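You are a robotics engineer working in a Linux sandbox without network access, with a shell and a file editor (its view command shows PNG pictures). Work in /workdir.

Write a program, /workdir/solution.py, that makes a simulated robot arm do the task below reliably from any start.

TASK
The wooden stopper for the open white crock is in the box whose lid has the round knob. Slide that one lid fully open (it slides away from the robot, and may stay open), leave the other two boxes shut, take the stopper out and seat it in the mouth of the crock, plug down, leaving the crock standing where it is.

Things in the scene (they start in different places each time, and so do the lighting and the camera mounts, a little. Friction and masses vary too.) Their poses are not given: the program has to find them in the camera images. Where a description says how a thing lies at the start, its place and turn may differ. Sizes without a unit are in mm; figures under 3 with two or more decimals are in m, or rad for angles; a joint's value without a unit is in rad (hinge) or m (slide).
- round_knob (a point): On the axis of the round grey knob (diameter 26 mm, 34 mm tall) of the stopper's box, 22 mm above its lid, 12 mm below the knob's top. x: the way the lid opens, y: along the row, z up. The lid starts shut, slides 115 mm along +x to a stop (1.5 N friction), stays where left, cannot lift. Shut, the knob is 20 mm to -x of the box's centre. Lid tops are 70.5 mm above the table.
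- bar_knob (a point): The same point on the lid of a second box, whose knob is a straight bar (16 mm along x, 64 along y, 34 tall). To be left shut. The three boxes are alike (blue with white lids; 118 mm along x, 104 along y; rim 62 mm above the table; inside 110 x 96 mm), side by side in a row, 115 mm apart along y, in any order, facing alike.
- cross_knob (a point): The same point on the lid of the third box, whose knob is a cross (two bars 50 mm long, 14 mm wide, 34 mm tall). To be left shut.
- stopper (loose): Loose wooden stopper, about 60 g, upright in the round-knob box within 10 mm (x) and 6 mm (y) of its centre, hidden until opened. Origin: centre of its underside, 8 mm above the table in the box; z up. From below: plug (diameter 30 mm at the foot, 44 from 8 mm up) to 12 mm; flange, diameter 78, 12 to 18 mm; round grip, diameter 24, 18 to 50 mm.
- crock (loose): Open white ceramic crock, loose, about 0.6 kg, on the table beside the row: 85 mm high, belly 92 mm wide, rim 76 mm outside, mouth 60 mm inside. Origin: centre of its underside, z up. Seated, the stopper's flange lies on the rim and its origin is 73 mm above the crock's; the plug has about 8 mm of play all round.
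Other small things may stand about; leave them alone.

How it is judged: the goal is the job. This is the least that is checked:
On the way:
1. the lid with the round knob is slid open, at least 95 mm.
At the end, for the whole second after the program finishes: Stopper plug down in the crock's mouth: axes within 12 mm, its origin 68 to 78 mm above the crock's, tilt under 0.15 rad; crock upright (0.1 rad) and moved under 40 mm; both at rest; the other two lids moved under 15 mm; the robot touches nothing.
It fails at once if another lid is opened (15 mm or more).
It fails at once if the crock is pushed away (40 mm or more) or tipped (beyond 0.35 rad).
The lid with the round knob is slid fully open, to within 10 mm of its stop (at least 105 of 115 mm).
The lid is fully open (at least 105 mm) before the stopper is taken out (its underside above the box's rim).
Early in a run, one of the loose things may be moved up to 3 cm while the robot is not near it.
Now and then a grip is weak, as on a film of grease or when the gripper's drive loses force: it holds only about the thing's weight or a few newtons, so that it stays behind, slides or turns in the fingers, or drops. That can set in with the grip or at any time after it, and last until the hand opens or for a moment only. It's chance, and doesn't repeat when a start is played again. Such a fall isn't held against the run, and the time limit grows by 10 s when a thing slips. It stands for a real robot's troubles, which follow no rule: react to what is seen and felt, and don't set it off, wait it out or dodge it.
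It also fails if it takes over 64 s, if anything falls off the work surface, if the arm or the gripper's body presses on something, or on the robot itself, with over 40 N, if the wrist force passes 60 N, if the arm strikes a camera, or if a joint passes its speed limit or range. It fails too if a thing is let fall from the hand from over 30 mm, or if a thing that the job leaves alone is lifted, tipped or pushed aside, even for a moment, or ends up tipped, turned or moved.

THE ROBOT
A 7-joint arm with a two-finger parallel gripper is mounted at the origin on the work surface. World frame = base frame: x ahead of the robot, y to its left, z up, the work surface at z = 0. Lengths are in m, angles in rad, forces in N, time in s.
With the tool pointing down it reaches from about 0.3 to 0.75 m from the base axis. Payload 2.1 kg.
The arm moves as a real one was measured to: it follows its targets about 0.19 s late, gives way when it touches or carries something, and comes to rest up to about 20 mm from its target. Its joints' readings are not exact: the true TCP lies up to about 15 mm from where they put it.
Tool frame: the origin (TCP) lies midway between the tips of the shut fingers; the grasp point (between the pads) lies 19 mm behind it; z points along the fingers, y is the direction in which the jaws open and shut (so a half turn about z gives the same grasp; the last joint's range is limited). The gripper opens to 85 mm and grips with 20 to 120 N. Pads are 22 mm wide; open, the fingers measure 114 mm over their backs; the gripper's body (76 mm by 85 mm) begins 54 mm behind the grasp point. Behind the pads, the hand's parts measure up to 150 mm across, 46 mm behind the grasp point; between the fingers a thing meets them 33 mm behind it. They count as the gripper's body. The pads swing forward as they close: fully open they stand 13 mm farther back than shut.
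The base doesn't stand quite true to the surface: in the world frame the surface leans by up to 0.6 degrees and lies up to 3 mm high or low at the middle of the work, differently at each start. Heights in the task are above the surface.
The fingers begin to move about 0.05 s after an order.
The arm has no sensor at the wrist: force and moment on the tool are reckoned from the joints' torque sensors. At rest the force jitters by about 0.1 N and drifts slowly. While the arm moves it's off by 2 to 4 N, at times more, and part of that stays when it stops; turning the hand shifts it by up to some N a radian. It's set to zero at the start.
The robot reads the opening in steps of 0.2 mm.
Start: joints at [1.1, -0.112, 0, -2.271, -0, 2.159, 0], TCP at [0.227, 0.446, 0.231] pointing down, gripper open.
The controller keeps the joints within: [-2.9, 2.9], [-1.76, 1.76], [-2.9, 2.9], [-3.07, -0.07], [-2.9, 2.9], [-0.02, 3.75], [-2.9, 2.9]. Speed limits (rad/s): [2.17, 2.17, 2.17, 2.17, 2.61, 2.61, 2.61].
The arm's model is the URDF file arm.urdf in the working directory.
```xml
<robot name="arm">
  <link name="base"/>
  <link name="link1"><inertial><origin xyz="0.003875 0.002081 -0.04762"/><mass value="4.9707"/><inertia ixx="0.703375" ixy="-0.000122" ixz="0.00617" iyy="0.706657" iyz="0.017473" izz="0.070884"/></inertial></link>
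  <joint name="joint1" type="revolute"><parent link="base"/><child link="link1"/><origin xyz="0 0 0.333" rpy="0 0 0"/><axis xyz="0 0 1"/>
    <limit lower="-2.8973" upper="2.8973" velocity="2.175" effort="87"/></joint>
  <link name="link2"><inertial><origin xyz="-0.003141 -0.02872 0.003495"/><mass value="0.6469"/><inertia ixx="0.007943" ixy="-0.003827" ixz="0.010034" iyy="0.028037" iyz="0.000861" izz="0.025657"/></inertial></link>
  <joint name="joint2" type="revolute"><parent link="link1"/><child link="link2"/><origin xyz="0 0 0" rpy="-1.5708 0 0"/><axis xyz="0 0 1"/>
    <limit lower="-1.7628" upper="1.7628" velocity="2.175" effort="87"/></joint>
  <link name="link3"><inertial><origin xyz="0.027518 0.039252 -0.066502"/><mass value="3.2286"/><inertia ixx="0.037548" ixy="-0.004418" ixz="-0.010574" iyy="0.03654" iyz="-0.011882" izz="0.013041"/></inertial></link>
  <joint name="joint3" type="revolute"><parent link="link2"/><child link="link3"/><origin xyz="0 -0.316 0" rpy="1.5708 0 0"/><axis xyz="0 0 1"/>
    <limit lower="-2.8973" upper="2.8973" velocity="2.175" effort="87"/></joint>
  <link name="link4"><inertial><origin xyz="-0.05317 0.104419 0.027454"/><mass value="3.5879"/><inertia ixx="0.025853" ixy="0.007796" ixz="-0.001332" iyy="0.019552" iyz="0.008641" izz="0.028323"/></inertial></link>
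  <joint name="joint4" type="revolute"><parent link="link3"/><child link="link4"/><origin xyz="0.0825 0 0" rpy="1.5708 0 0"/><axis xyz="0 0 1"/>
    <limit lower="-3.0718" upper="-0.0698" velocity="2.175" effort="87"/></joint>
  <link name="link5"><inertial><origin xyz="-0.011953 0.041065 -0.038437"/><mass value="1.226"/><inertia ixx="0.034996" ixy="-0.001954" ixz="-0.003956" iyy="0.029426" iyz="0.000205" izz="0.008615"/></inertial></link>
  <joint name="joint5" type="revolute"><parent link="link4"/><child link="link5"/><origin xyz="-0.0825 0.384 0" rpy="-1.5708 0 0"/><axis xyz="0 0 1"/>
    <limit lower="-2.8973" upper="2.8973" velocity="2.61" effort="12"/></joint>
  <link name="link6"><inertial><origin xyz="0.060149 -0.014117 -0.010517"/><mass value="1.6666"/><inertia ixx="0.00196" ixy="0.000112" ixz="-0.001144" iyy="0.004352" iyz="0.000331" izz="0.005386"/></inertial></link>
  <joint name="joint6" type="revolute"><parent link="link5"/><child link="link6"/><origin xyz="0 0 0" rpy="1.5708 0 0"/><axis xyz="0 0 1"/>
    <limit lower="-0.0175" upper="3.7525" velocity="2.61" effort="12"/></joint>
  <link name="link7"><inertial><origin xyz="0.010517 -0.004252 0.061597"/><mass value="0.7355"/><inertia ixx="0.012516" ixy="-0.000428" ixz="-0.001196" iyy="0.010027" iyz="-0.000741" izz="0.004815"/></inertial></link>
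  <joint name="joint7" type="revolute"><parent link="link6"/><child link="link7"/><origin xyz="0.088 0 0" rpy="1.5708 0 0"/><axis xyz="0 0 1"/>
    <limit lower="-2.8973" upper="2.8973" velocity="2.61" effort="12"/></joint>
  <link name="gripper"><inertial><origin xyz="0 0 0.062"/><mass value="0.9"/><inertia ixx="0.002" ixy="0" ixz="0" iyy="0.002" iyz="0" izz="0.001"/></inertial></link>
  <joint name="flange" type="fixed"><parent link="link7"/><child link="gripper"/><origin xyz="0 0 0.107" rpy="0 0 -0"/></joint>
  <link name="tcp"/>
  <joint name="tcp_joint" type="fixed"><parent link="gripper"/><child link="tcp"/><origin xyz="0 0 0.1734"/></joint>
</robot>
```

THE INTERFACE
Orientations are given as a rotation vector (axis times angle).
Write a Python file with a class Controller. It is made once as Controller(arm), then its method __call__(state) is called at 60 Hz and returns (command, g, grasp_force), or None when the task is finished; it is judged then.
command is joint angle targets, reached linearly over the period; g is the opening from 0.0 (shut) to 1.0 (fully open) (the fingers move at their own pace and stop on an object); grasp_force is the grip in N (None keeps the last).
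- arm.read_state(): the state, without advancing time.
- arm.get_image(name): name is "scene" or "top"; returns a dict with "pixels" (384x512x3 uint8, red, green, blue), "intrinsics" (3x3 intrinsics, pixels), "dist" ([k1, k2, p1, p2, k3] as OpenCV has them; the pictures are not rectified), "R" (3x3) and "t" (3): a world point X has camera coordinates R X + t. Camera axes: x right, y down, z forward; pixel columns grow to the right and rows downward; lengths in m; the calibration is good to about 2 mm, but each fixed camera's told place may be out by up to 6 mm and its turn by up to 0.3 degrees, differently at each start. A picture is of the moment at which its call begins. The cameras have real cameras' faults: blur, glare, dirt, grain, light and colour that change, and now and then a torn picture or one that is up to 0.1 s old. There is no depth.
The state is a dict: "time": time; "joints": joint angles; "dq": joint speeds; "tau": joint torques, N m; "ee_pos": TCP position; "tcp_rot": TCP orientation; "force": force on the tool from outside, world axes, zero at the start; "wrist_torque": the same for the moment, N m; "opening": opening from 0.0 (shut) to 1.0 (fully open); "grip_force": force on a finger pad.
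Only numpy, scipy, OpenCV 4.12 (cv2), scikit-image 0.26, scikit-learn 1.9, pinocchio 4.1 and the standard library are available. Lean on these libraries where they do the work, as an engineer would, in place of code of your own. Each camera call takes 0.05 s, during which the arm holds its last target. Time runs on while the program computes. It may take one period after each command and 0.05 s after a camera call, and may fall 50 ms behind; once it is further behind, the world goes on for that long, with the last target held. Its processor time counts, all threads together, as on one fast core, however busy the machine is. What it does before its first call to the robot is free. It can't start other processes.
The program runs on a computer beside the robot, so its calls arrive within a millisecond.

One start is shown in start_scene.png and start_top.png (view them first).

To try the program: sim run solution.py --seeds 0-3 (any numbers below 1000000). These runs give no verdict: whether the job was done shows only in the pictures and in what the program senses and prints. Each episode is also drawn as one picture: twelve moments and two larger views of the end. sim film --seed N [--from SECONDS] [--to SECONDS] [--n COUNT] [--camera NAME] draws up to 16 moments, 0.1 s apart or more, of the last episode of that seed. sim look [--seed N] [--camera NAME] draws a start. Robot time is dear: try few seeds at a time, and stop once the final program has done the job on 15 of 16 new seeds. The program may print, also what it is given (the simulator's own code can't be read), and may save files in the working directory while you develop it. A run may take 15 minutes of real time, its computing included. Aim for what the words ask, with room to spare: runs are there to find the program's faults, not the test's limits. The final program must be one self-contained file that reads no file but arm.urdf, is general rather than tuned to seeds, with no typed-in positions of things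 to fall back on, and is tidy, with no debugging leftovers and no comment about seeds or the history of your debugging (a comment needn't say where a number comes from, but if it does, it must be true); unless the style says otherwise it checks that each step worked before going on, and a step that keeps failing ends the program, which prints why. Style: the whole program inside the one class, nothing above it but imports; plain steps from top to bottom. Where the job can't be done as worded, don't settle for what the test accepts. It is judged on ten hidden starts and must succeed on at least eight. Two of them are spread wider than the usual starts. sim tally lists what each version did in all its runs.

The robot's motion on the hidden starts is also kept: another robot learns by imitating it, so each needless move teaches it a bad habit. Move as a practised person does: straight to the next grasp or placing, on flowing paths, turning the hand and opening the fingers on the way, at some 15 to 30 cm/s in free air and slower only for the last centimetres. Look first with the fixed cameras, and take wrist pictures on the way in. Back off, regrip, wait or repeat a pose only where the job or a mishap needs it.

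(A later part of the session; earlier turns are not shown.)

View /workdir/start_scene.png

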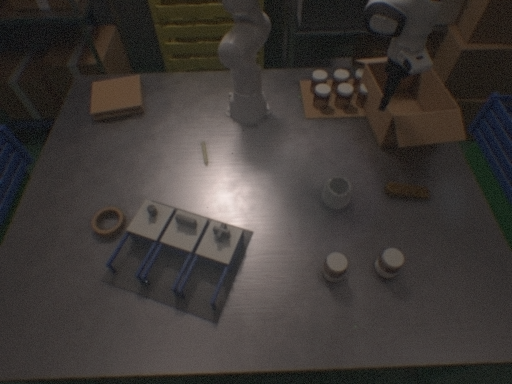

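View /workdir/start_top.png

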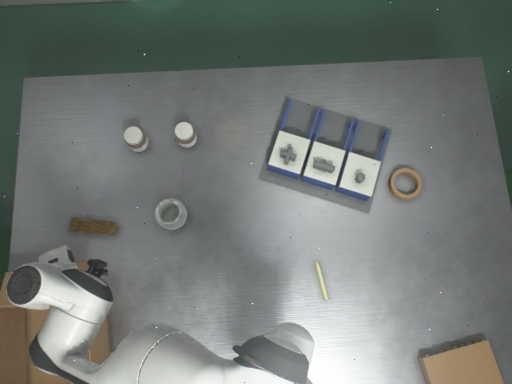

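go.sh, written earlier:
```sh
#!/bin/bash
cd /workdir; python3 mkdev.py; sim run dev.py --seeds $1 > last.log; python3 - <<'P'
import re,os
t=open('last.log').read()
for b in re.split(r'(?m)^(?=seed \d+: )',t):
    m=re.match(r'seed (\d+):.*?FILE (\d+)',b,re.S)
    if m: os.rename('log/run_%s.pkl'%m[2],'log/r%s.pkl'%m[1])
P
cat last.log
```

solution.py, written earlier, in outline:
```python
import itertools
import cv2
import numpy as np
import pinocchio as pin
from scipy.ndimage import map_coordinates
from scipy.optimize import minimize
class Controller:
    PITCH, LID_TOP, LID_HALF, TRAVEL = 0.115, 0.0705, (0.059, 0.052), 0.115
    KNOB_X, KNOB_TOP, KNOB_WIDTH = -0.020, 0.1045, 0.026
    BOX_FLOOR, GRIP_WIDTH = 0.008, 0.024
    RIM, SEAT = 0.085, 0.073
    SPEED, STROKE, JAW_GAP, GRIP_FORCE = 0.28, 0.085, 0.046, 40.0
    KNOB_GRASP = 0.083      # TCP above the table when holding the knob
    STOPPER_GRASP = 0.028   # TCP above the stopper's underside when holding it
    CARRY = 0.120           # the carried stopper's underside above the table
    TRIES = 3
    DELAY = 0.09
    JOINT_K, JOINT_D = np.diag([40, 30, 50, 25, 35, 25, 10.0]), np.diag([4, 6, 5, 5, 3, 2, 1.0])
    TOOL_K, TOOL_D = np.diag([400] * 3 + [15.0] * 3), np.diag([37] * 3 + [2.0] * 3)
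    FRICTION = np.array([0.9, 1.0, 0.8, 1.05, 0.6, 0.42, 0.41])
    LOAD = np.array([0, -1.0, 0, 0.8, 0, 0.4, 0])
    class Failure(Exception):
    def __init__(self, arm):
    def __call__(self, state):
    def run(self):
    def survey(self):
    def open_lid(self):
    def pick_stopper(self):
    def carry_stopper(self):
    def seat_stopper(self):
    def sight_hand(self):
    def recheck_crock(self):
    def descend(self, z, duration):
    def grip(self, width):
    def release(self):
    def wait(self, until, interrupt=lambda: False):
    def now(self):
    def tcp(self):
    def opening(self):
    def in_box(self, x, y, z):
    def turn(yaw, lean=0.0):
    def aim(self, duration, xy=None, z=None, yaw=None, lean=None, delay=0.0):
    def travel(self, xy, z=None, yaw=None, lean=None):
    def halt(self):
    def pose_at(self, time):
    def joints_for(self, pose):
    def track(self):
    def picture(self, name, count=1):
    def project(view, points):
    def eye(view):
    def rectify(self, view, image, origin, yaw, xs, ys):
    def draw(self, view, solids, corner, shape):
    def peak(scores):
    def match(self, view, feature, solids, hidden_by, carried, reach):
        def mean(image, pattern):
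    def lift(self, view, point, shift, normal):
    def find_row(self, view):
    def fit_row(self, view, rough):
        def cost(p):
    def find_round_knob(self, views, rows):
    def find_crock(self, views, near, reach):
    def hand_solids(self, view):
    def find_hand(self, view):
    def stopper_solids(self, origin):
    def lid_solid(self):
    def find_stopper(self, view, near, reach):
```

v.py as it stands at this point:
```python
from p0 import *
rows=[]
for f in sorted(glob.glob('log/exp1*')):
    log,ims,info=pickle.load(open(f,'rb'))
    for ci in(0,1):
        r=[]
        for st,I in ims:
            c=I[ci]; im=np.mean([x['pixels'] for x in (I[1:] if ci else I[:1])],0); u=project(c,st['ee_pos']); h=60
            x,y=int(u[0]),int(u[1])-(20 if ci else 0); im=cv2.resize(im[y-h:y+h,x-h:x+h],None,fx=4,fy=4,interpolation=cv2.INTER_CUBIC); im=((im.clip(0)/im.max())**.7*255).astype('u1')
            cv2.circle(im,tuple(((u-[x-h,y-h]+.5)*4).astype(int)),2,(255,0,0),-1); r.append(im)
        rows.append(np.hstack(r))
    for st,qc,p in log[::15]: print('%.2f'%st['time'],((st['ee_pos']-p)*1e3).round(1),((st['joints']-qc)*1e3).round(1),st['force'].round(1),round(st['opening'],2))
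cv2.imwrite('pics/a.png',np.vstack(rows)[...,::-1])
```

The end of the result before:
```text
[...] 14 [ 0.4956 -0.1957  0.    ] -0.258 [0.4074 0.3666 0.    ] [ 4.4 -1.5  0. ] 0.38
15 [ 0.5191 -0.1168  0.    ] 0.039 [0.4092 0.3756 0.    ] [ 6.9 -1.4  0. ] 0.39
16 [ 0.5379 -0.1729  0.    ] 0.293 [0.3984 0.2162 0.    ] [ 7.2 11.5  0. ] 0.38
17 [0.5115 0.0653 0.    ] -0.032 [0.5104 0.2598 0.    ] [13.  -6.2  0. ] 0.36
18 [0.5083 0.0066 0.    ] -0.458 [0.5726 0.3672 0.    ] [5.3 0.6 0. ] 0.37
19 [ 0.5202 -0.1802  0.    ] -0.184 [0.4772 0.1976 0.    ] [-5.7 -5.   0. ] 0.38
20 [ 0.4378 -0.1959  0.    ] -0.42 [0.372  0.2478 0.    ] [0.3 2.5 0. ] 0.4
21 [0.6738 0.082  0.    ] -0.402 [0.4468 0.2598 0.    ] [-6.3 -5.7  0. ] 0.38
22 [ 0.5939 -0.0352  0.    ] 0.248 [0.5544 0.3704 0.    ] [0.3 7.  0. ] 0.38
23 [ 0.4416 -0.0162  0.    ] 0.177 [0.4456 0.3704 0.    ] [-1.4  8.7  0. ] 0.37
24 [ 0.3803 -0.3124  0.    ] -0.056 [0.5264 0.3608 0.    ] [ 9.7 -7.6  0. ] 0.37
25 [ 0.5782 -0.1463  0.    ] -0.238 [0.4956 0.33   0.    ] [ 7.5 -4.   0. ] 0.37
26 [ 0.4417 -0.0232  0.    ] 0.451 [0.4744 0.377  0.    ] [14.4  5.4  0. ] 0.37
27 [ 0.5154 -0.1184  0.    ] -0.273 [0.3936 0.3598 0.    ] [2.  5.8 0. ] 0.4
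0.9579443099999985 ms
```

```bash
cd /workdir; ./go.sh 2-3
```

```text
seed 2: ran (13.98 s, 0.2 s of it while the program computed)
  peaks (forces smoothed over 0.04 s; joint_speed as a share of its limit): {'wrist_N': 10.65, 'joint_speed': 0.33}
  printed:
    0.30 find_round_knob 1 0.659
    0.30 find_crock [386.6, 356.8, 0.0]
    0.52 survey None tcp [226.7, 445.5, 230.2] F [ 0.  -0.2 -0.1] gap 85.0
    2.68 find_hand [0.9, 2.8, -0.7] 0.837
    2.80 find_hand [1.1, 3.7, -1.0] 0.859
    2.92 find_hand [1.1, 4.3, -1.1] 0.849
    3.73 descend True tcp [456.6, -50.5, 83.6] F [-1.1 -1.2 -0. ] gap 46.1
    4.03 grip True tcp [457.9, -55.2, 83.0] F [ 1.3 -4.4 -1.8] gap 24.6
    5.38 lid_travel 0.115
    5.55 release None tcp [568.9, -24.3, 83.8] F [-2.  -1.6  0.7] gap 40.4
    5.55 open_lid None tcp [568.9, -24.3, 83.8] F [-2.  -1.6  0.7] gap 40.4
    6.35 find_stopper [475.9, -44.3, 8.0] 0.928
    6.43 find_stopper [475.9, -44.3, 8.0] 0.934
    6.52 find_stopper [475.9, -44.0, 8.0] 0.928
    7.45 descend True tcp [476.1, -44.9, 36.6] F [-0.9 -1.1 -0.5] gap 46.1
    7.77 grip True tcp [476.2, -44.9, 36.0] F [-1.2 -1.9 -1.1] gap 22.0
    7.77 pick_stopper None tcp [476.2, -44.9, 36.0] F [-1.2 -1.9 -1.1] gap 22.0
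    7.82 find_crock [386.4, 356.6, 0.0]
    9.90 find_crock [386.4, 356.8, 0.0]
    10.35 find_stopper [384.0, 341.5, 120.1] 0.856
    10.43 find_stopper [380.8, 351.1, 120.0] 0.857
    10.52 find_stopper [378.8, 361.8, 119.6] 0.847
    10.55 carry_stopper None tcp [386.8, 356.9, 147.1] F [-1.3 -2.5 -0.5] gap 22.0
    11.83 release None tcp [393.8, 354.6, 104.2] F [-0.6 -1.7  0.5] gap 40.0
    12.68 find_stopper [386.4, 356.8, 73.0] 0.888
    12.68 seat_stopper None tcp [393.0, 353.9, 165.7] F [-1.7 -2.1 -0.9] gap 46.1
    FILE 1799221569524367926
seed 3: ran (14.2 s, 0.17 s of it while the program computed)
  peaks (forces smoothed over 0.04 s; joint_speed as a share of its limit): {'wrist_N': 12.46, 'joint_speed': 0.34}
  printed:
    0.30 find_round_knob 2 0.646
    0.30 find_crock [436.0, 342.2, 0.0]
    0.48 survey None tcp [226.7, 445.5, 230.2] F [-0.1  0.   0.1] gap 85.0
    2.78 find_hand [-4.6, 8.6, 3.8] 0.855
    2.90 find_hand [-4.6, 8.3, 3.4] 0.859
    3.02 find_hand [-1.8, 1.2, 1.4] 0.859
    3.83 descend True tcp [443.8, -98.5, 83.1] F [-0.2 -1.3 -1.5] gap 46.1
    4.12 grip True tcp [445.0, -93.9, 82.7] F [-1.7  2.6  1.5] gap 24.8
    5.47 lid_travel 0.114
    5.63 release None tcp [559.8, -89.7, 84.3] F [ 0.3 -1.7 -2.1] gap 40.4
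    5.63 open_lid None tcp [559.8, -89.7, 84.3] F [ 0.3 -1.7 -2.1] gap 40.4
    6.43 find_stopper [465.9, -98.0, 8.0] 0.925
    6.52 find_stopper [464.7, -97.7, 8.0] 0.927
    6.60 find_stopper [465.5, -97.7, 8.0] 0.934
    7.55 descend True tcp [465.2, -97.6, 36.4] F [ 0.7 -2.1 -1.4] gap 46.1
    7.87 grip True tcp [465.7, -97.8, 36.1] F [ 1.1 -1.7 -1.6] gap 22.0
    7.87 pick_stopper None tcp [465.7, -97.8, 36.1] F [ 1.1 -1.7 -1.6] gap 22.0
    7.92 find_crock [435.8, 342.2, 0.0]
    10.10 find_crock [436.0, 342.6, 0.0]
    10.55 find_stopper [437.0, 309.6, 120.8] 0.900
    10.63 find_stopper [435.8, 320.8, 120.0] 0.887
    10.72 find_stopper [436.4, 327.2, 118.9] 0.870
    10.75 carry_stopper None tcp [436.4, 342.2, 146.3] F [ 0.9 -3.  -2.7] gap 22.0
    12.05 release None tcp [436.2, 356.5, 103.1] F [-0.6 -2.3 -1.3] gap 40.2
    12.90 find_stopper [430.9, 344.3, 73.0] 0.923
    12.90 seat_stopper None tcp [435.9, 356.2, 164.7] F [-1.  -0.8 -1.6] gap 46.1
    FILE 1799221571323926009
seed 2 drawn, picture: /workdir/pics/film_32_2.png
seed 3 drawn, picture: /workdir/pics/film_32_3.png
2 run
```

```bash
cd /workdir; cat > an.py <<'E'
import pickle,sys,numpy as np,cv2,pinocchio as pin
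from solution import Controller
np.set_printoptions(precision=1,suppress=True,linewidth=170)
def load(s):
    d=pickle.load(open('log/r%s.pkl'%s,'rb')); c=Controller.__new__(Controller); c.__dict__.update(d)
    for v in c.views: v['rgb']=v['pixels'].astype('f4'); v['grey']=cv2.cvtColor(v['rgb'],cv2.COLOR_RGB2GRAY)
    c.T=np.array([l[0]['time'] for l in c.log]); c.P=np.array([l[0]['ee_pos'] for l in c.log]); return c
def vel(c,t): return np.array([(np.interp(t+.02,c.T,p)-np.interp(t-.02,c.T,p))/.04 for p in c.P.T])
def trace(c,a=0,b=99,n=6):
    for st,r,ref,off in c.log[::n]:
        if a<=st['time']<=b: print('%.2f'%st['time'],(st['ee_pos']+off)*1e3,'err',(st['ee_pos']-ref[:3])*1e3,'v',vel(c,st['time'])*1e3,'F',st['force'],'%.1f %.0f'%(st['opening']*85,st['grip_force']))
def crop(c,v,p,h=45,z=4):
    u=c.project(v,p); im=cv2.getRectSubPix(v['rgb'],(2*h,2*h),tuple(u)); im=cv2.resize(im,None,fx=z,fy=z,interpolation=cv2.INTER_CUBIC)
    im=((im.clip(0)/np.percentile(im,99.5)).clip(0,1)**.75*255).astype('u1'); cv2.putText(im,'%.2f'%v['time'],(3,15),0,.5,(255,255,0)); return im
def sheet(ims,n=5,f='pics/a.png'):
    ims=ims+[ims[0]*0]*(-len(ims)%n); cv2.imwrite(f,np.vstack([np.hstack(ims[i:i+n]) for i in range(0,len(ims),n)])[...,::-1])
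E
python3 - <<'E'
from an import *
ims=[]
for s in(2,3):
    c=load(s)
    for n,i,a,r,t in c.ev:
        v=c.views[i]
        if n=='find_hand': print(n,r[0]*1e3,'v',vel(c,v['time']-.05)*1e3)
        if n=='find_stopper': print(n,(r[0]-v['tcp'])*1e3,'v',vel(c,v['time']-.05)*1e3)
    ims+=[crop(c,v,v['tcp']) for v in c.views[2:] ]
trace(c); sheet(ims,7)
E
```

View /workdir/pics/a.png

View /workdir/pics/film_32_3.png

```text
find_hand [ 0.9  2.8 -0.7] v [ 121.2 -242.3  -94.4]
find_hand [ 1.1  3.7 -1. ] v [  92.9 -192.6  -90.7]
find_hand [ 1.1  4.3 -1.1] v [  64.9 -144.3  -86.2]
find_stopper [-14.7  -1.3 -93.4] v [-140.   -20.7    1.8]
find_stopper [ -4.5   0.2 -93.3] v [-85.7 -11.9  -2.4]
find_stopper [  1.1   1.2 -93.1] v [-33.6  -3.3  -2.2]
find_stopper [ -6.1   4.  -28. ] v [-39.6 159.6   1.4]
find_stopper [ -6.6   2.2 -28. ] v [-18.   92.6  -3.9]
find_stopper [ -7.7   7.  -28. ] v [-0.5 38.  -6.1]
find_stopper [ -6.6   2.9 -92.8] v [0. 0. 0.]
find_hand [-4.6  8.6  3.8] v [ 108.6 -251.5  -88.2]
find_hand [-4.6  8.3  3.4] v [  78.  -200.1  -89.9]
find_hand [-1.8  1.2  1.4] v [  56.4 -148.9  -82.4]
find_stopper [-12.7  -1.1 -93.4] v [-142.4   -1.6   -0. ]
find_stopper [ -3.5  -0.9 -93.2] v [-86.    4.8  -3.4]
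find_stopper [  2.8  -1.4 -92.9] v [-32.5   5.8  -1.9]
find_stopper [  0.  -12.2 -28.1] v [-17.5 165.9  -6.7]
find_stopper [  0.  -12.9 -28.1] v [ -6.4  96.8 -12.9]
find_stopper [  0.8 -12.7 -28.1] v [  6.6  40.3 -10.4]
find_stopper [ -4.9 -12.  -91.8] v [-0.  0. -0.]
0.30 [226.7 445.5 230.2] err [ 0. -0.  0.] v [-0.  0. -0.] F [-0.2  0.   0.1] 85.0 0
0.57 [226.7 445.5 230.2] err [0. 0. 0.] v [0. 0. 0.] F [-0.  -0.1  0.2] 81.7 0
0.67 [226.7 445.4 230.2] err [-0.1  0.3 -0. ] v [ 1.  -4.9 -2.3] F [-0.1  0.2 -0. ] 68.2 0
0.77 [227.4 443.1 229.6] err [-0.6  0.9 -0.6] v [ 17.1 -46.1  -7.3] F [-1.2  1.2 -1.8] 53.9 0
0.87 [230.6 436.  228.9] err [-0.4  1.1 -1.2] v [ 46.6 -97.   -4.4] F [-0.7  0.3 -2.6] 46.1 0
0.97 [236.5 423.5 228.8] err [ 0.5  1.2 -1.3] v [  69.3 -155.1    2.3] F [-1.1  1.2 -1.5] 46.1 0
1.07 [244.1 405.2 229.4] err [ 1.   1.  -0.8] v [  82.4 -208.7    7.3] F [-1.3  0.5 -1.9] 46.1 0
1.17 [252.9 382.3 230.1] err [ 0.8  0.7 -0. ] v [  93.8 -245.7    7.5] F [-0.9  1.  -2.2] 46.1 0
1.27 [262.7 356.7 230.7] err [0.4 0.6 0.5] v [  99.5 -261.8    3.4] F [ 0.3  1.5 -0.6] 46.1 0
1.37 [272.6 330.5 230.8] err [0.  0.4 0.6] v [  99.9 -260.7   -1.2] F [-0.4  0.6 -1. ] 46.1 0
1.47 [282.7 304.7 230.6] err [-0.3  0.6  0.4] v [ 102.6 -256.6   -3.3] F [-0.4  0.  -1. ] 46.1 0
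1.57 [293.3 279.1 230.2] err [-0.1  1.   0. ] v [ 108.2 -255.2   -3.1] F [-1.5  0.1 -0.6] 46.1 0
1.67 [304.3 253.6 229.9] err [ 0.6  1.5 -0.2] v [ 111.8 -256.2   -2.3] F [-1.6  0.2 -2.6] 46.1 0
1.77 [315.5 227.9 229.7] err [ 1.4  1.8 -0.4] v [ 110.  -258.6   -2.1] F [ 0.7 -0.5 -1.1] 46.1 0
1.87 [325.8 201.7 229.5] err [ 1.4  1.7 -0.6] v [  98.4 -264.7   -1.8] F [-0.   0.1 -1.9] 46.1 0
1.97 [335.6 175.3 229.2] err [ 0.8  1.3 -0.5] v [ 100.3 -262.    -5.9] F [ 0.6 -0.1 -1. ] 46.1 0
2.07 [345.4 149.  228. ] err [ 0.3  1.  -0.1] v [  94.3 -264.6  -20.7] F [ 0.2 -1.  -1.3] 46.1 0
2.17 [354.2 122.3 225.3] err [-1.3  0.3  0.6] v [  81.8 -268.3  -33.4] F [-1.6 -0.8 -0.9] 46.1 0
2.27 [363.   95.8 221. ] err [-2.8 -0.1  1.7] v [ 101.7 -260.2  -52.8] F [-0.5 -1.1 -0.3] 46.1 0
2.37 [374.1  70.1 214.4] err [-2.   0.1  2.3] v [ 113.4 -257.4  -82.1] F [ 0.3 -1.  -0.8] 46.1 0
2.47 [384.8  44.2 204.9] err [-1.7  0.3  1.5] v [  99.8 -259.4 -102.6] F [ 0.3 -0.9 -1.1] 46.1 0
2.57 [394.6  18.3 194.7] err [-2.3  0.4  0.5] v [ 100.5 -258.8  -99. ] F [-1.4 -1.  -0.7] 46.1 0
2.67 [405.2  -7.5 185.3] err [-2.   0.5  0.4] v [ 111.  -259.1  -89.7] F [-0.6 -0.3 -2.7] 46.1 0
2.82 [421.3 -45.1 172. ] err [-0.7  0.3  1.1] v [  93.8 -228.4  -90.7] F [ 1.1 -1.7 -1.9] 46.1 0
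3.02 [430.7 -72.5 158. ] err [-1.2  1.   0.8] v [  54.2 -139.8  -79.3] F [ 1.1 -1.1 -2.4] 46.1 0
3.12 [434.9 -83.8 151. ] err [-1.1 -0.2  0.1] v [ 31.  -89.1 -62.5] F [ 0.9 -2.6 -0.4] 46.1 0
3.22 [437.4 -90.8 144.9] err [-0.9 -1.5 -0.7] v [ 19.8 -53.3 -63.8] F [ 0.3 -2.6 -0.3] 46.1 0
3.32 [439.1 -94.9 137.6] err [-1.1 -1.8 -1. ] v [ 15.8 -30.1 -85.3] F [-1.1 -2.5  0. ] 46.1 0
3.42 [440.8 -97.2 127.8] err [-1.2 -0.9 -0.4] v [  19.6  -17.3 -108.8] F [-0.6 -2.6 -0.2] 46.1 0
3.52 [442.9 -98.3 115.9] err [-0.1 -0.   0.9] v [  19.3   -4.9 -128.3] F [ 0.2 -1.6 -0.3] 46.1 0
3.62 [444.2 -98.6 102.8] err [ 1.  -0.   1.4] v [   5.6   -1.4 -129.3] F [-0.8 -2.2 -2.1] 46.1 0
3.72 [444.2 -98.6  91.1] err [ 0.9 -0.   0.4] v [ -4.1   0.9 -98.3] F [-0.6 -1.3 -1.5] 46.1 0
3.82 [443.8 -98.5  83.8] err [ 0.6  0.1 -1. ] v [ -2.    0.5 -47. ] F [-0.  -1.  -0.6] 46.1 0
3.92 [443.5 -98.4  81.5] err [ 0.3  0.1 -1.6] v [-1.2  0.3 -2.3] F [-0.4 -1.  -1.7] 42.5 0
4.02 [444.5 -94.9  82.3] err [ 1.3  3.6 -0.7] v [24.4 82.4 18.8] F [ 0.6  3.6 -1.7] 28.0 2
4.12 [445.  -93.9  82.7] err [ 1.8  4.7 -0.3] v [-0.4  0.  -0.1] F [-1.7  2.6  1.5] 24.8 44
4.22 [445.  -93.9  82.7] err [ 1.8  4.7 -0.3] v [-0. -0. -0.] F [-1.4  3.   0.9] 24.8 44
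4.32 [445.  -93.9  82.7] err [ 1.1  4.6 -0.3] v [ 2.5 -0.5  0.3] F [-2.4  3.   0.8] 24.8 44
4.42 [446.5 -93.8  82.8] err [-1.1  4.4 -0.2] v [37.8  1.6  1. ] F [-4.5  3.4  1. ] 24.8 44
4.52 [453.6 -93.5  82.9] err [-2.3  4.  -0.1] v [103.4   4.7   2.2] F [-4.4  2.4  0.6] 24.8 44
4.62 [466.7 -93.   83.2] err [-2.6  3.5  0.2] v [157.1   6.1   2.8] F [-3.2  3.  -0.7] 24.8 44
4.72 [484.8 -92.3  83.5] err [-2.2  2.8  0.5] v [201.3   7.8   3.5] F [-4.   2.   0.3] 24.8 44
4.82 [506.  -91.4  83.9] err [-1.1  2.1  0.9] v [215.    8.3   3.9] F [-3.7  1.9  1.6] 24.8 44
4.92 [526.5 -90.6  84.2] err [-0.2  1.3  1.2] v [191.3   7.3   3.5] F [-2.1 -1.5  1. ] 24.8 45
5.02 [543.6 -90.   84.6] err [0.3 0.6 1.6] v [148.4   5.7   2.7] F [-1.  -0.9  1.6] 24.8 45
5.12 [556.  -89.5  84.8] err [0.8 0.2 1.8] v [98.3  3.7  1.8] F [-1.5 -0.8  1.9] 24.8 45
5.22 [558.6 -89.5  84.8] err [-3.4 -0.3  1.8] v [-0.5 -0.8 -2.5] F [-8.8 -0.3  8.2] 24.8 46
5.32 [558.6 -89.5  84.8] err [-6.  -0.6  1.8] v [-0. -0. -0.] F [-8.7  0.3  5.5] 24.8 45
5.47 [558.6 -89.5  84.8] err [-6.2 -0.6  1.8] v [ 0.1 -0.   0.1] F [-8.8  0.1  4.5] 24.8 45
5.57 [559.1 -89.5  84.5] err [-5.7 -0.6  1.5] v [20.6 -2.7 -5.6] F [-0.3 -0.6 -1.2] 30.6 0
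5.67 [559.8 -89.7  84.3] err [-1.3 -0.4  0.2] v [-0.3 -0.  -3.4] F [-0.3 -1.2 -1.3] 45.0 0
5.77 [559.8 -89.7  83.8] err [ 1.2 -0.2 -1.1] v [-2.   0.4  0.1] F [ 0.8 -1.6 -1.2] 46.1 0
5.87 [558.5 -89.7  85. ] err [ 2.1 -0.1 -2. ] v [-34.7  -1.6  25.2] F [ 1.7 -1.7 -2.9] 46.1 0
5.97 [552.  -90.1  88.9] err [ 2.9  0.2 -3.3] v [-99.5  -6.5  51.2] F [ 2.1 -1.2 -1.5] 46.1 0
6.07 [538.2 -91.2  94.2] err [ 2.6  0.3 -3.7] v [-174.   -16.1   48.3] F [ 2.9 -2.1 -1.4] 46.1 0
6.17 [519.  -93.3  98.1] err [ 1.8 -0.2 -2.2] v [-201.1  -24.1   29.7] F [ 1.8 -1.9  0. ] 46.1 0
6.27 [499.1 -95.6 100.4] err [ 1.6 -0.8 -0.1] v [-192.9  -19.4   16.4] F [ 1.2 -1.3 -1.7] 46.1 0
6.37 [481.2 -96.9 101.3] err [ 0.6 -0.6  0.8] v [-152.3   -4.     1.9] F [-0.3 -1.3 -1. ] 46.1 0
6.62 [461.3 -96.  100.8] err [-2.   1.7  0.3] v [-5.7  1.  -0.5] F [ 0.7 -0.5 -0.2] 46.1 0
6.72 [461.3 -96.1 100.8] err [-1.9  1.6  0.3] v [-0.2 -2.5  0.2] F [ 1.4 -0.7 -0.1] 46.1 0
6.82 [461.2 -96.5 100.7] err [-2.   1.2  0.6] v [ 2.2 -4.1 -8. ] F [ 0.6 -1.1  0. ] 46.1 0
6.92 [462.  -96.9  98.3] err [-1.8  0.9  1.3] v [ 11.1  -2.6 -42.8] F [-0.5 -1.2 -0.1] 46.1 0
7.02 [463.1 -97.1  91.8] err [-1.6  0.6  1.8] v [  8.7  -2.  -89.4] F [-0.4 -2.7  0.8] 46.1 0
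7.12 [463.8 -97.3  80.8] err [-1.6  0.4  1.7] v [   6.4   -1.5 -127.3] F [ 0.9 -2.5 -0.8] 46.1 0
7.22 [464.4 -97.4  67.1] err [-1.1  0.3  1.3] v [   4.6   -1.1 -141.3] F [ 0.9 -1.4 -1.6] 46.1 0
7.32 [464.6 -97.5  53.5] err [-0.9  0.3  0.5] v [   0.6   -0.1 -123.4] F [-0.5 -1.5 -1.3] 46.1 0
7.42 [464.7 -97.5  43.2] err [-0.8  0.2 -0.3] v [  2.8  -0.6 -81.5] F [-0.4 -1.8 -1.5] 46.1 0
7.52 [465.1 -97.6  37.4] err [-0.4  0.1 -0.6] v [  3.8  -0.8 -35.8] F [ 0.2 -1.8 -2.1] 46.1 0
7.62 [465.2 -97.6  35.6] err [-0.4  0.1 -0.5] v [-0.9  0.2 -2. ] F [ 0.3 -2.3 -1. ] 44.6 0
7.72 [465.3 -97.6  35.7] err [-0.3  0.1 -0.3] v [-0. -0. -0.] F [ 0.9 -1.9  0.1] 30.3 0
7.82 [465.7 -97.8  36.1] err [ 0.2 -0.1  0.1] v [ 3.8 -1.1  2.8] F [ 1.  -1.9 -0.8] 22.0 39
7.97 [465.7 -97.8  36.1] err [ 0.2 -0.1  0.1] v [ 0. -0.  0.] F [ 1.2 -1.8 -1.4] 22.0 39
8.07 [465.7 -97.8  36.1] err [ 0.2 -0.1 -0.1] v [ 1.2 -0.3  1.9] F [ 0.4 -1.6 -1.5] 22.0 39
8.17 [466.9 -98.   38. ] err [ 1.4 -0.3 -1.5] v [26.7 -6.1 45.7] F [-0.2 -2.5 -4.3] 22.0 39
8.27 [469.3 -98.6  45.9] err [ 4.2 -0.9 -3.4] v [  8.4  -1.9 115. ] F [ 1.5 -1.8 -3.8] 22.0 39
8.37 [468.4 -98.4  61.3] err [ 4.  -0.7 -5. ] v [-21.7   4.9 193.1] F [-0.1 -1.4 -4.4] 22.0 39
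8.47 [466.1 -97.9  83.9] err [ 2.4 -0.1 -4.6] v [-17.8   4.  250.2] F [-0.2 -1.7 -4.2] 22.0 39
8.57 [465.2 -97.6 109.4] err [ 1.8  0.1 -2.1] v [ -3.1   0.8 247.8] F [ 1.2 -0.3 -3.2] 22.0 39
8.67 [464.8 -97.5 131.3] err [1.4 0.1 0.9] v [ -8.1   3.5 179.9] F [-0.4 -1.3 -2. ] 22.0 39
8.77 [463.6 -96.  144.5] err [ 0.3 -0.3  2.2] v [-13.1  34.1  85.5] F [ 0.6 -3.1 -2.3] 22.0 39
8.87 [462.9 -90.3 149.2] err [ 0.  -0.8  1.8] v [-2.5 81.4 11.5] F [-0.5 -3.5 -2.4] 22.0 39
8.97 [462.  -79.1 148.2] err [-0.1 -1.1  0.1] v [-14.  144.9 -20.2] F [ 0.9 -3.4 -2.4] 22.0 39
9.07 [460.7 -61.5 146.5] err [-0.4 -1.  -1.6] v [-11.8 205.9 -10.6] F [ 0.5 -3.6 -2.8] 22.0 39
9.17 [459.6 -38.3 146.3] err [-0.  -0.7 -1.8] v [-10.  253.9   6.1] F [ 0.3 -3.1 -2.5] 22.0 39
9.27 [458.5 -11.4 147.4] err [ 0.5 -0.3 -0.7] v [-15.  279.4  14.2] F [-0.7 -3.8 -3.3] 22.0 39
9.37 [456.6  16.7 148.7] err [ 0.3 -0.1  0.6] v [-22.  281.3  10.1] F [ 0.3 -4.2 -3. ] 22.0 39
9.47 [454.5  44.7 149.2] err [-0.  -0.   1.1] v [-22.  278.3   0.1] F [ 0.7 -3.1 -1.4] 22.0 39
9.57 [451.7  72.3 149.1] err [-1.1 -0.4  1. ] v [-30.6 275.1  -1. ] F [ 1.1 -2.6 -3.3] 22.0 39
9.67 [449.   99.9 149.2] err [-2.  -0.7  1.1] v [-20.8 277.1   1.9] F [ 0.1 -3.3 -2.2] 22.0 39
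9.77 [447.6 127.8 149.4] err [-1.8 -0.8  1.3] v [ -9.5 281.3   2.6] F [ 0.4 -2.2 -2.5] 22.0 39
9.87 [446.9 156.1 149.5] err [-0.7 -0.4  1.4] v [ -6.  283.7  -2.1] F [ 0.2 -2.9 -2.1] 22.0 39
9.97 [446.2 184.4 149. ] err [ 0.3 -0.   0.9] v [ -8.2 283.9  -7.9] F [-0.7 -3.9 -2.1] 22.0 39
10.12 [443.8 226.6 147.7] err [ 0.6  0.2 -0.5] v [-22.5 276.4  -6.8] F [-0.6 -3.4 -1.9] 22.0 39
10.22 [441.7 252.5 147.2] err [ 0.3 -1.7 -0.9] v [-16.7 254.1   0.1] F [ 0.2 -4.1 -3.2] 22.0 39
10.32 [440.3 278.9 147.9] err [ 0.5 -2.  -0.2] v [-14.2 267.1  11. ] F [ 0.2 -2.2 -2.9] 22.0 39
10.42 [438.6 304.5 148.8] err [0.2 0.4 0.7] v [-19.6 235.1   5.7] F [-1.5 -2.  -1.9] 22.0 39
10.57 [435.9 331.8 148.3] err [-1.1  3.   0.2] v [ -9.5 114.  -11.7] F [-0.8 -1.4 -2.3] 22.0 39
10.77 [436.6 342.4 146.3] err [ 0.4  0.5 -1.8] v [11.5  7.7 -1. ] F [ 0.2 -2.8 -2.5] 22.0 39
10.87 [437.2 342.4 146.4] err [ 1.  -0.2 -1.7] v [-1.4  2.2  0.2] F [-0.2 -2.9 -1.5] 22.0 39
10.97 [436.5 344.  146.3] err [ 0.3 -0.3 -1. ] v [-9.9 35.2 -5.8] F [ 0.  -2.9 -2.2] 22.0 39
11.07 [435.3 349.1 144.6] err [-0.8  0.1  0.4] v [-14.4  58.3 -31. ] F [ 0.5 -2.6 -1.8] 22.0 39
11.17 [433.7 353.7 139.9] err [-2.3 -0.1  1.5] v [-17.   25.1 -62.6] F [-0.4 -1.4 -1. ] 22.0 39
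11.27 [432.8 354.3 132.6] err [-3.1 -1.   1.5] v [  7.2   0.4 -75.8] F [-0.5 -2.  -2.9] 22.0 39
11.37 [434.5 355.2 125.4] err [-1.5 -0.1  1.1] v [ 18.6  14.1 -67.7] F [-0.3 -1.9 -0.4] 22.0 39
11.47 [435.7 356.2 119.2] err [-0.2  0.8  0.1] v [  3.4   2.7 -55.6] F [ 0.  -1.7 -2.8] 22.0 39
11.57 [435.4 355.9 114.4] err [-0.6  0.6 -0.8] v [ -6.2  -4.9 -39.5] F [-0.7 -1.  -1.8] 22.0 39
11.67 [435.  355.6 110.9] err [-1.   0.2 -0.5] v [ -1.2  -0.9 -34.4] F [-0.1 -1.9 -1.7] 22.0 39
11.77 [435.1 355.6 107.2] err [-0.9  0.3  0.4] v [  1.9   1.5 -40. ] F [-0.4 -2.6 -0.8] 22.0 39
11.87 [435.2 355.7 103. ] err [-0.8  0.4  2.7] v [  4.2   2.3 -33. ] F [ 0.1 -3.   3.1] 22.0 40
11.97 [435.8 356.1 102.3] err [-0.2  0.8  4.7] v [ 4.4  3.6 -9. ] F [ 0.8 -1.5 -0.9] 28.0 0
12.07 [436.4 356.6 103.5] err [0.8 1.  3.5] v [ 6.7  5.4 20.8] F [-0.  -2.8 -1. ] 42.7 0
12.17 [435.9 356.2 102.9] err [ 0.7  0.5 -0.1] v [ -9.9  -7.9 -15.3] F [ 0.7 -1.8 -2.8] 46.1 0
12.27 [436.  356.3 103.8] err [ 0.8  0.6 -1.5] v [12.4  9.8 39.1] F [ 1.6 -2.  -2.1] 46.1 0
12.37 [437.4 357.4 111.4] err [ 2.2  1.7 -2.7] v [  6.7   5.5 112.5] F [-0.8 -2.7 -3.5] 46.1 0
12.47 [437.2 357.3 125.9] err [ 2.   1.5 -3.1] v [ -7.6  -5.9 171.7] F [-0.3 -2.2 -4.1] 46.1 0
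12.57 [436.5 356.7 143.6] err [ 1.3  1.  -2. ] v [ -5.6  -4.2 169.2] F [ 2.3 -0.9 -2.5] 46.1 0
12.67 [436.1 356.5 157.8] err [0.9 0.7 0.1] v [ -2.2  -1.6 105.1] F [ 0.  -2.3 -1.6] 46.1 0
12.77 [435.9 356.2 164.2] err [0.7 0.5 1.6] v [-1.  -0.7 28.3] F [-0.7 -1.9 -0.7] 46.1 0
```

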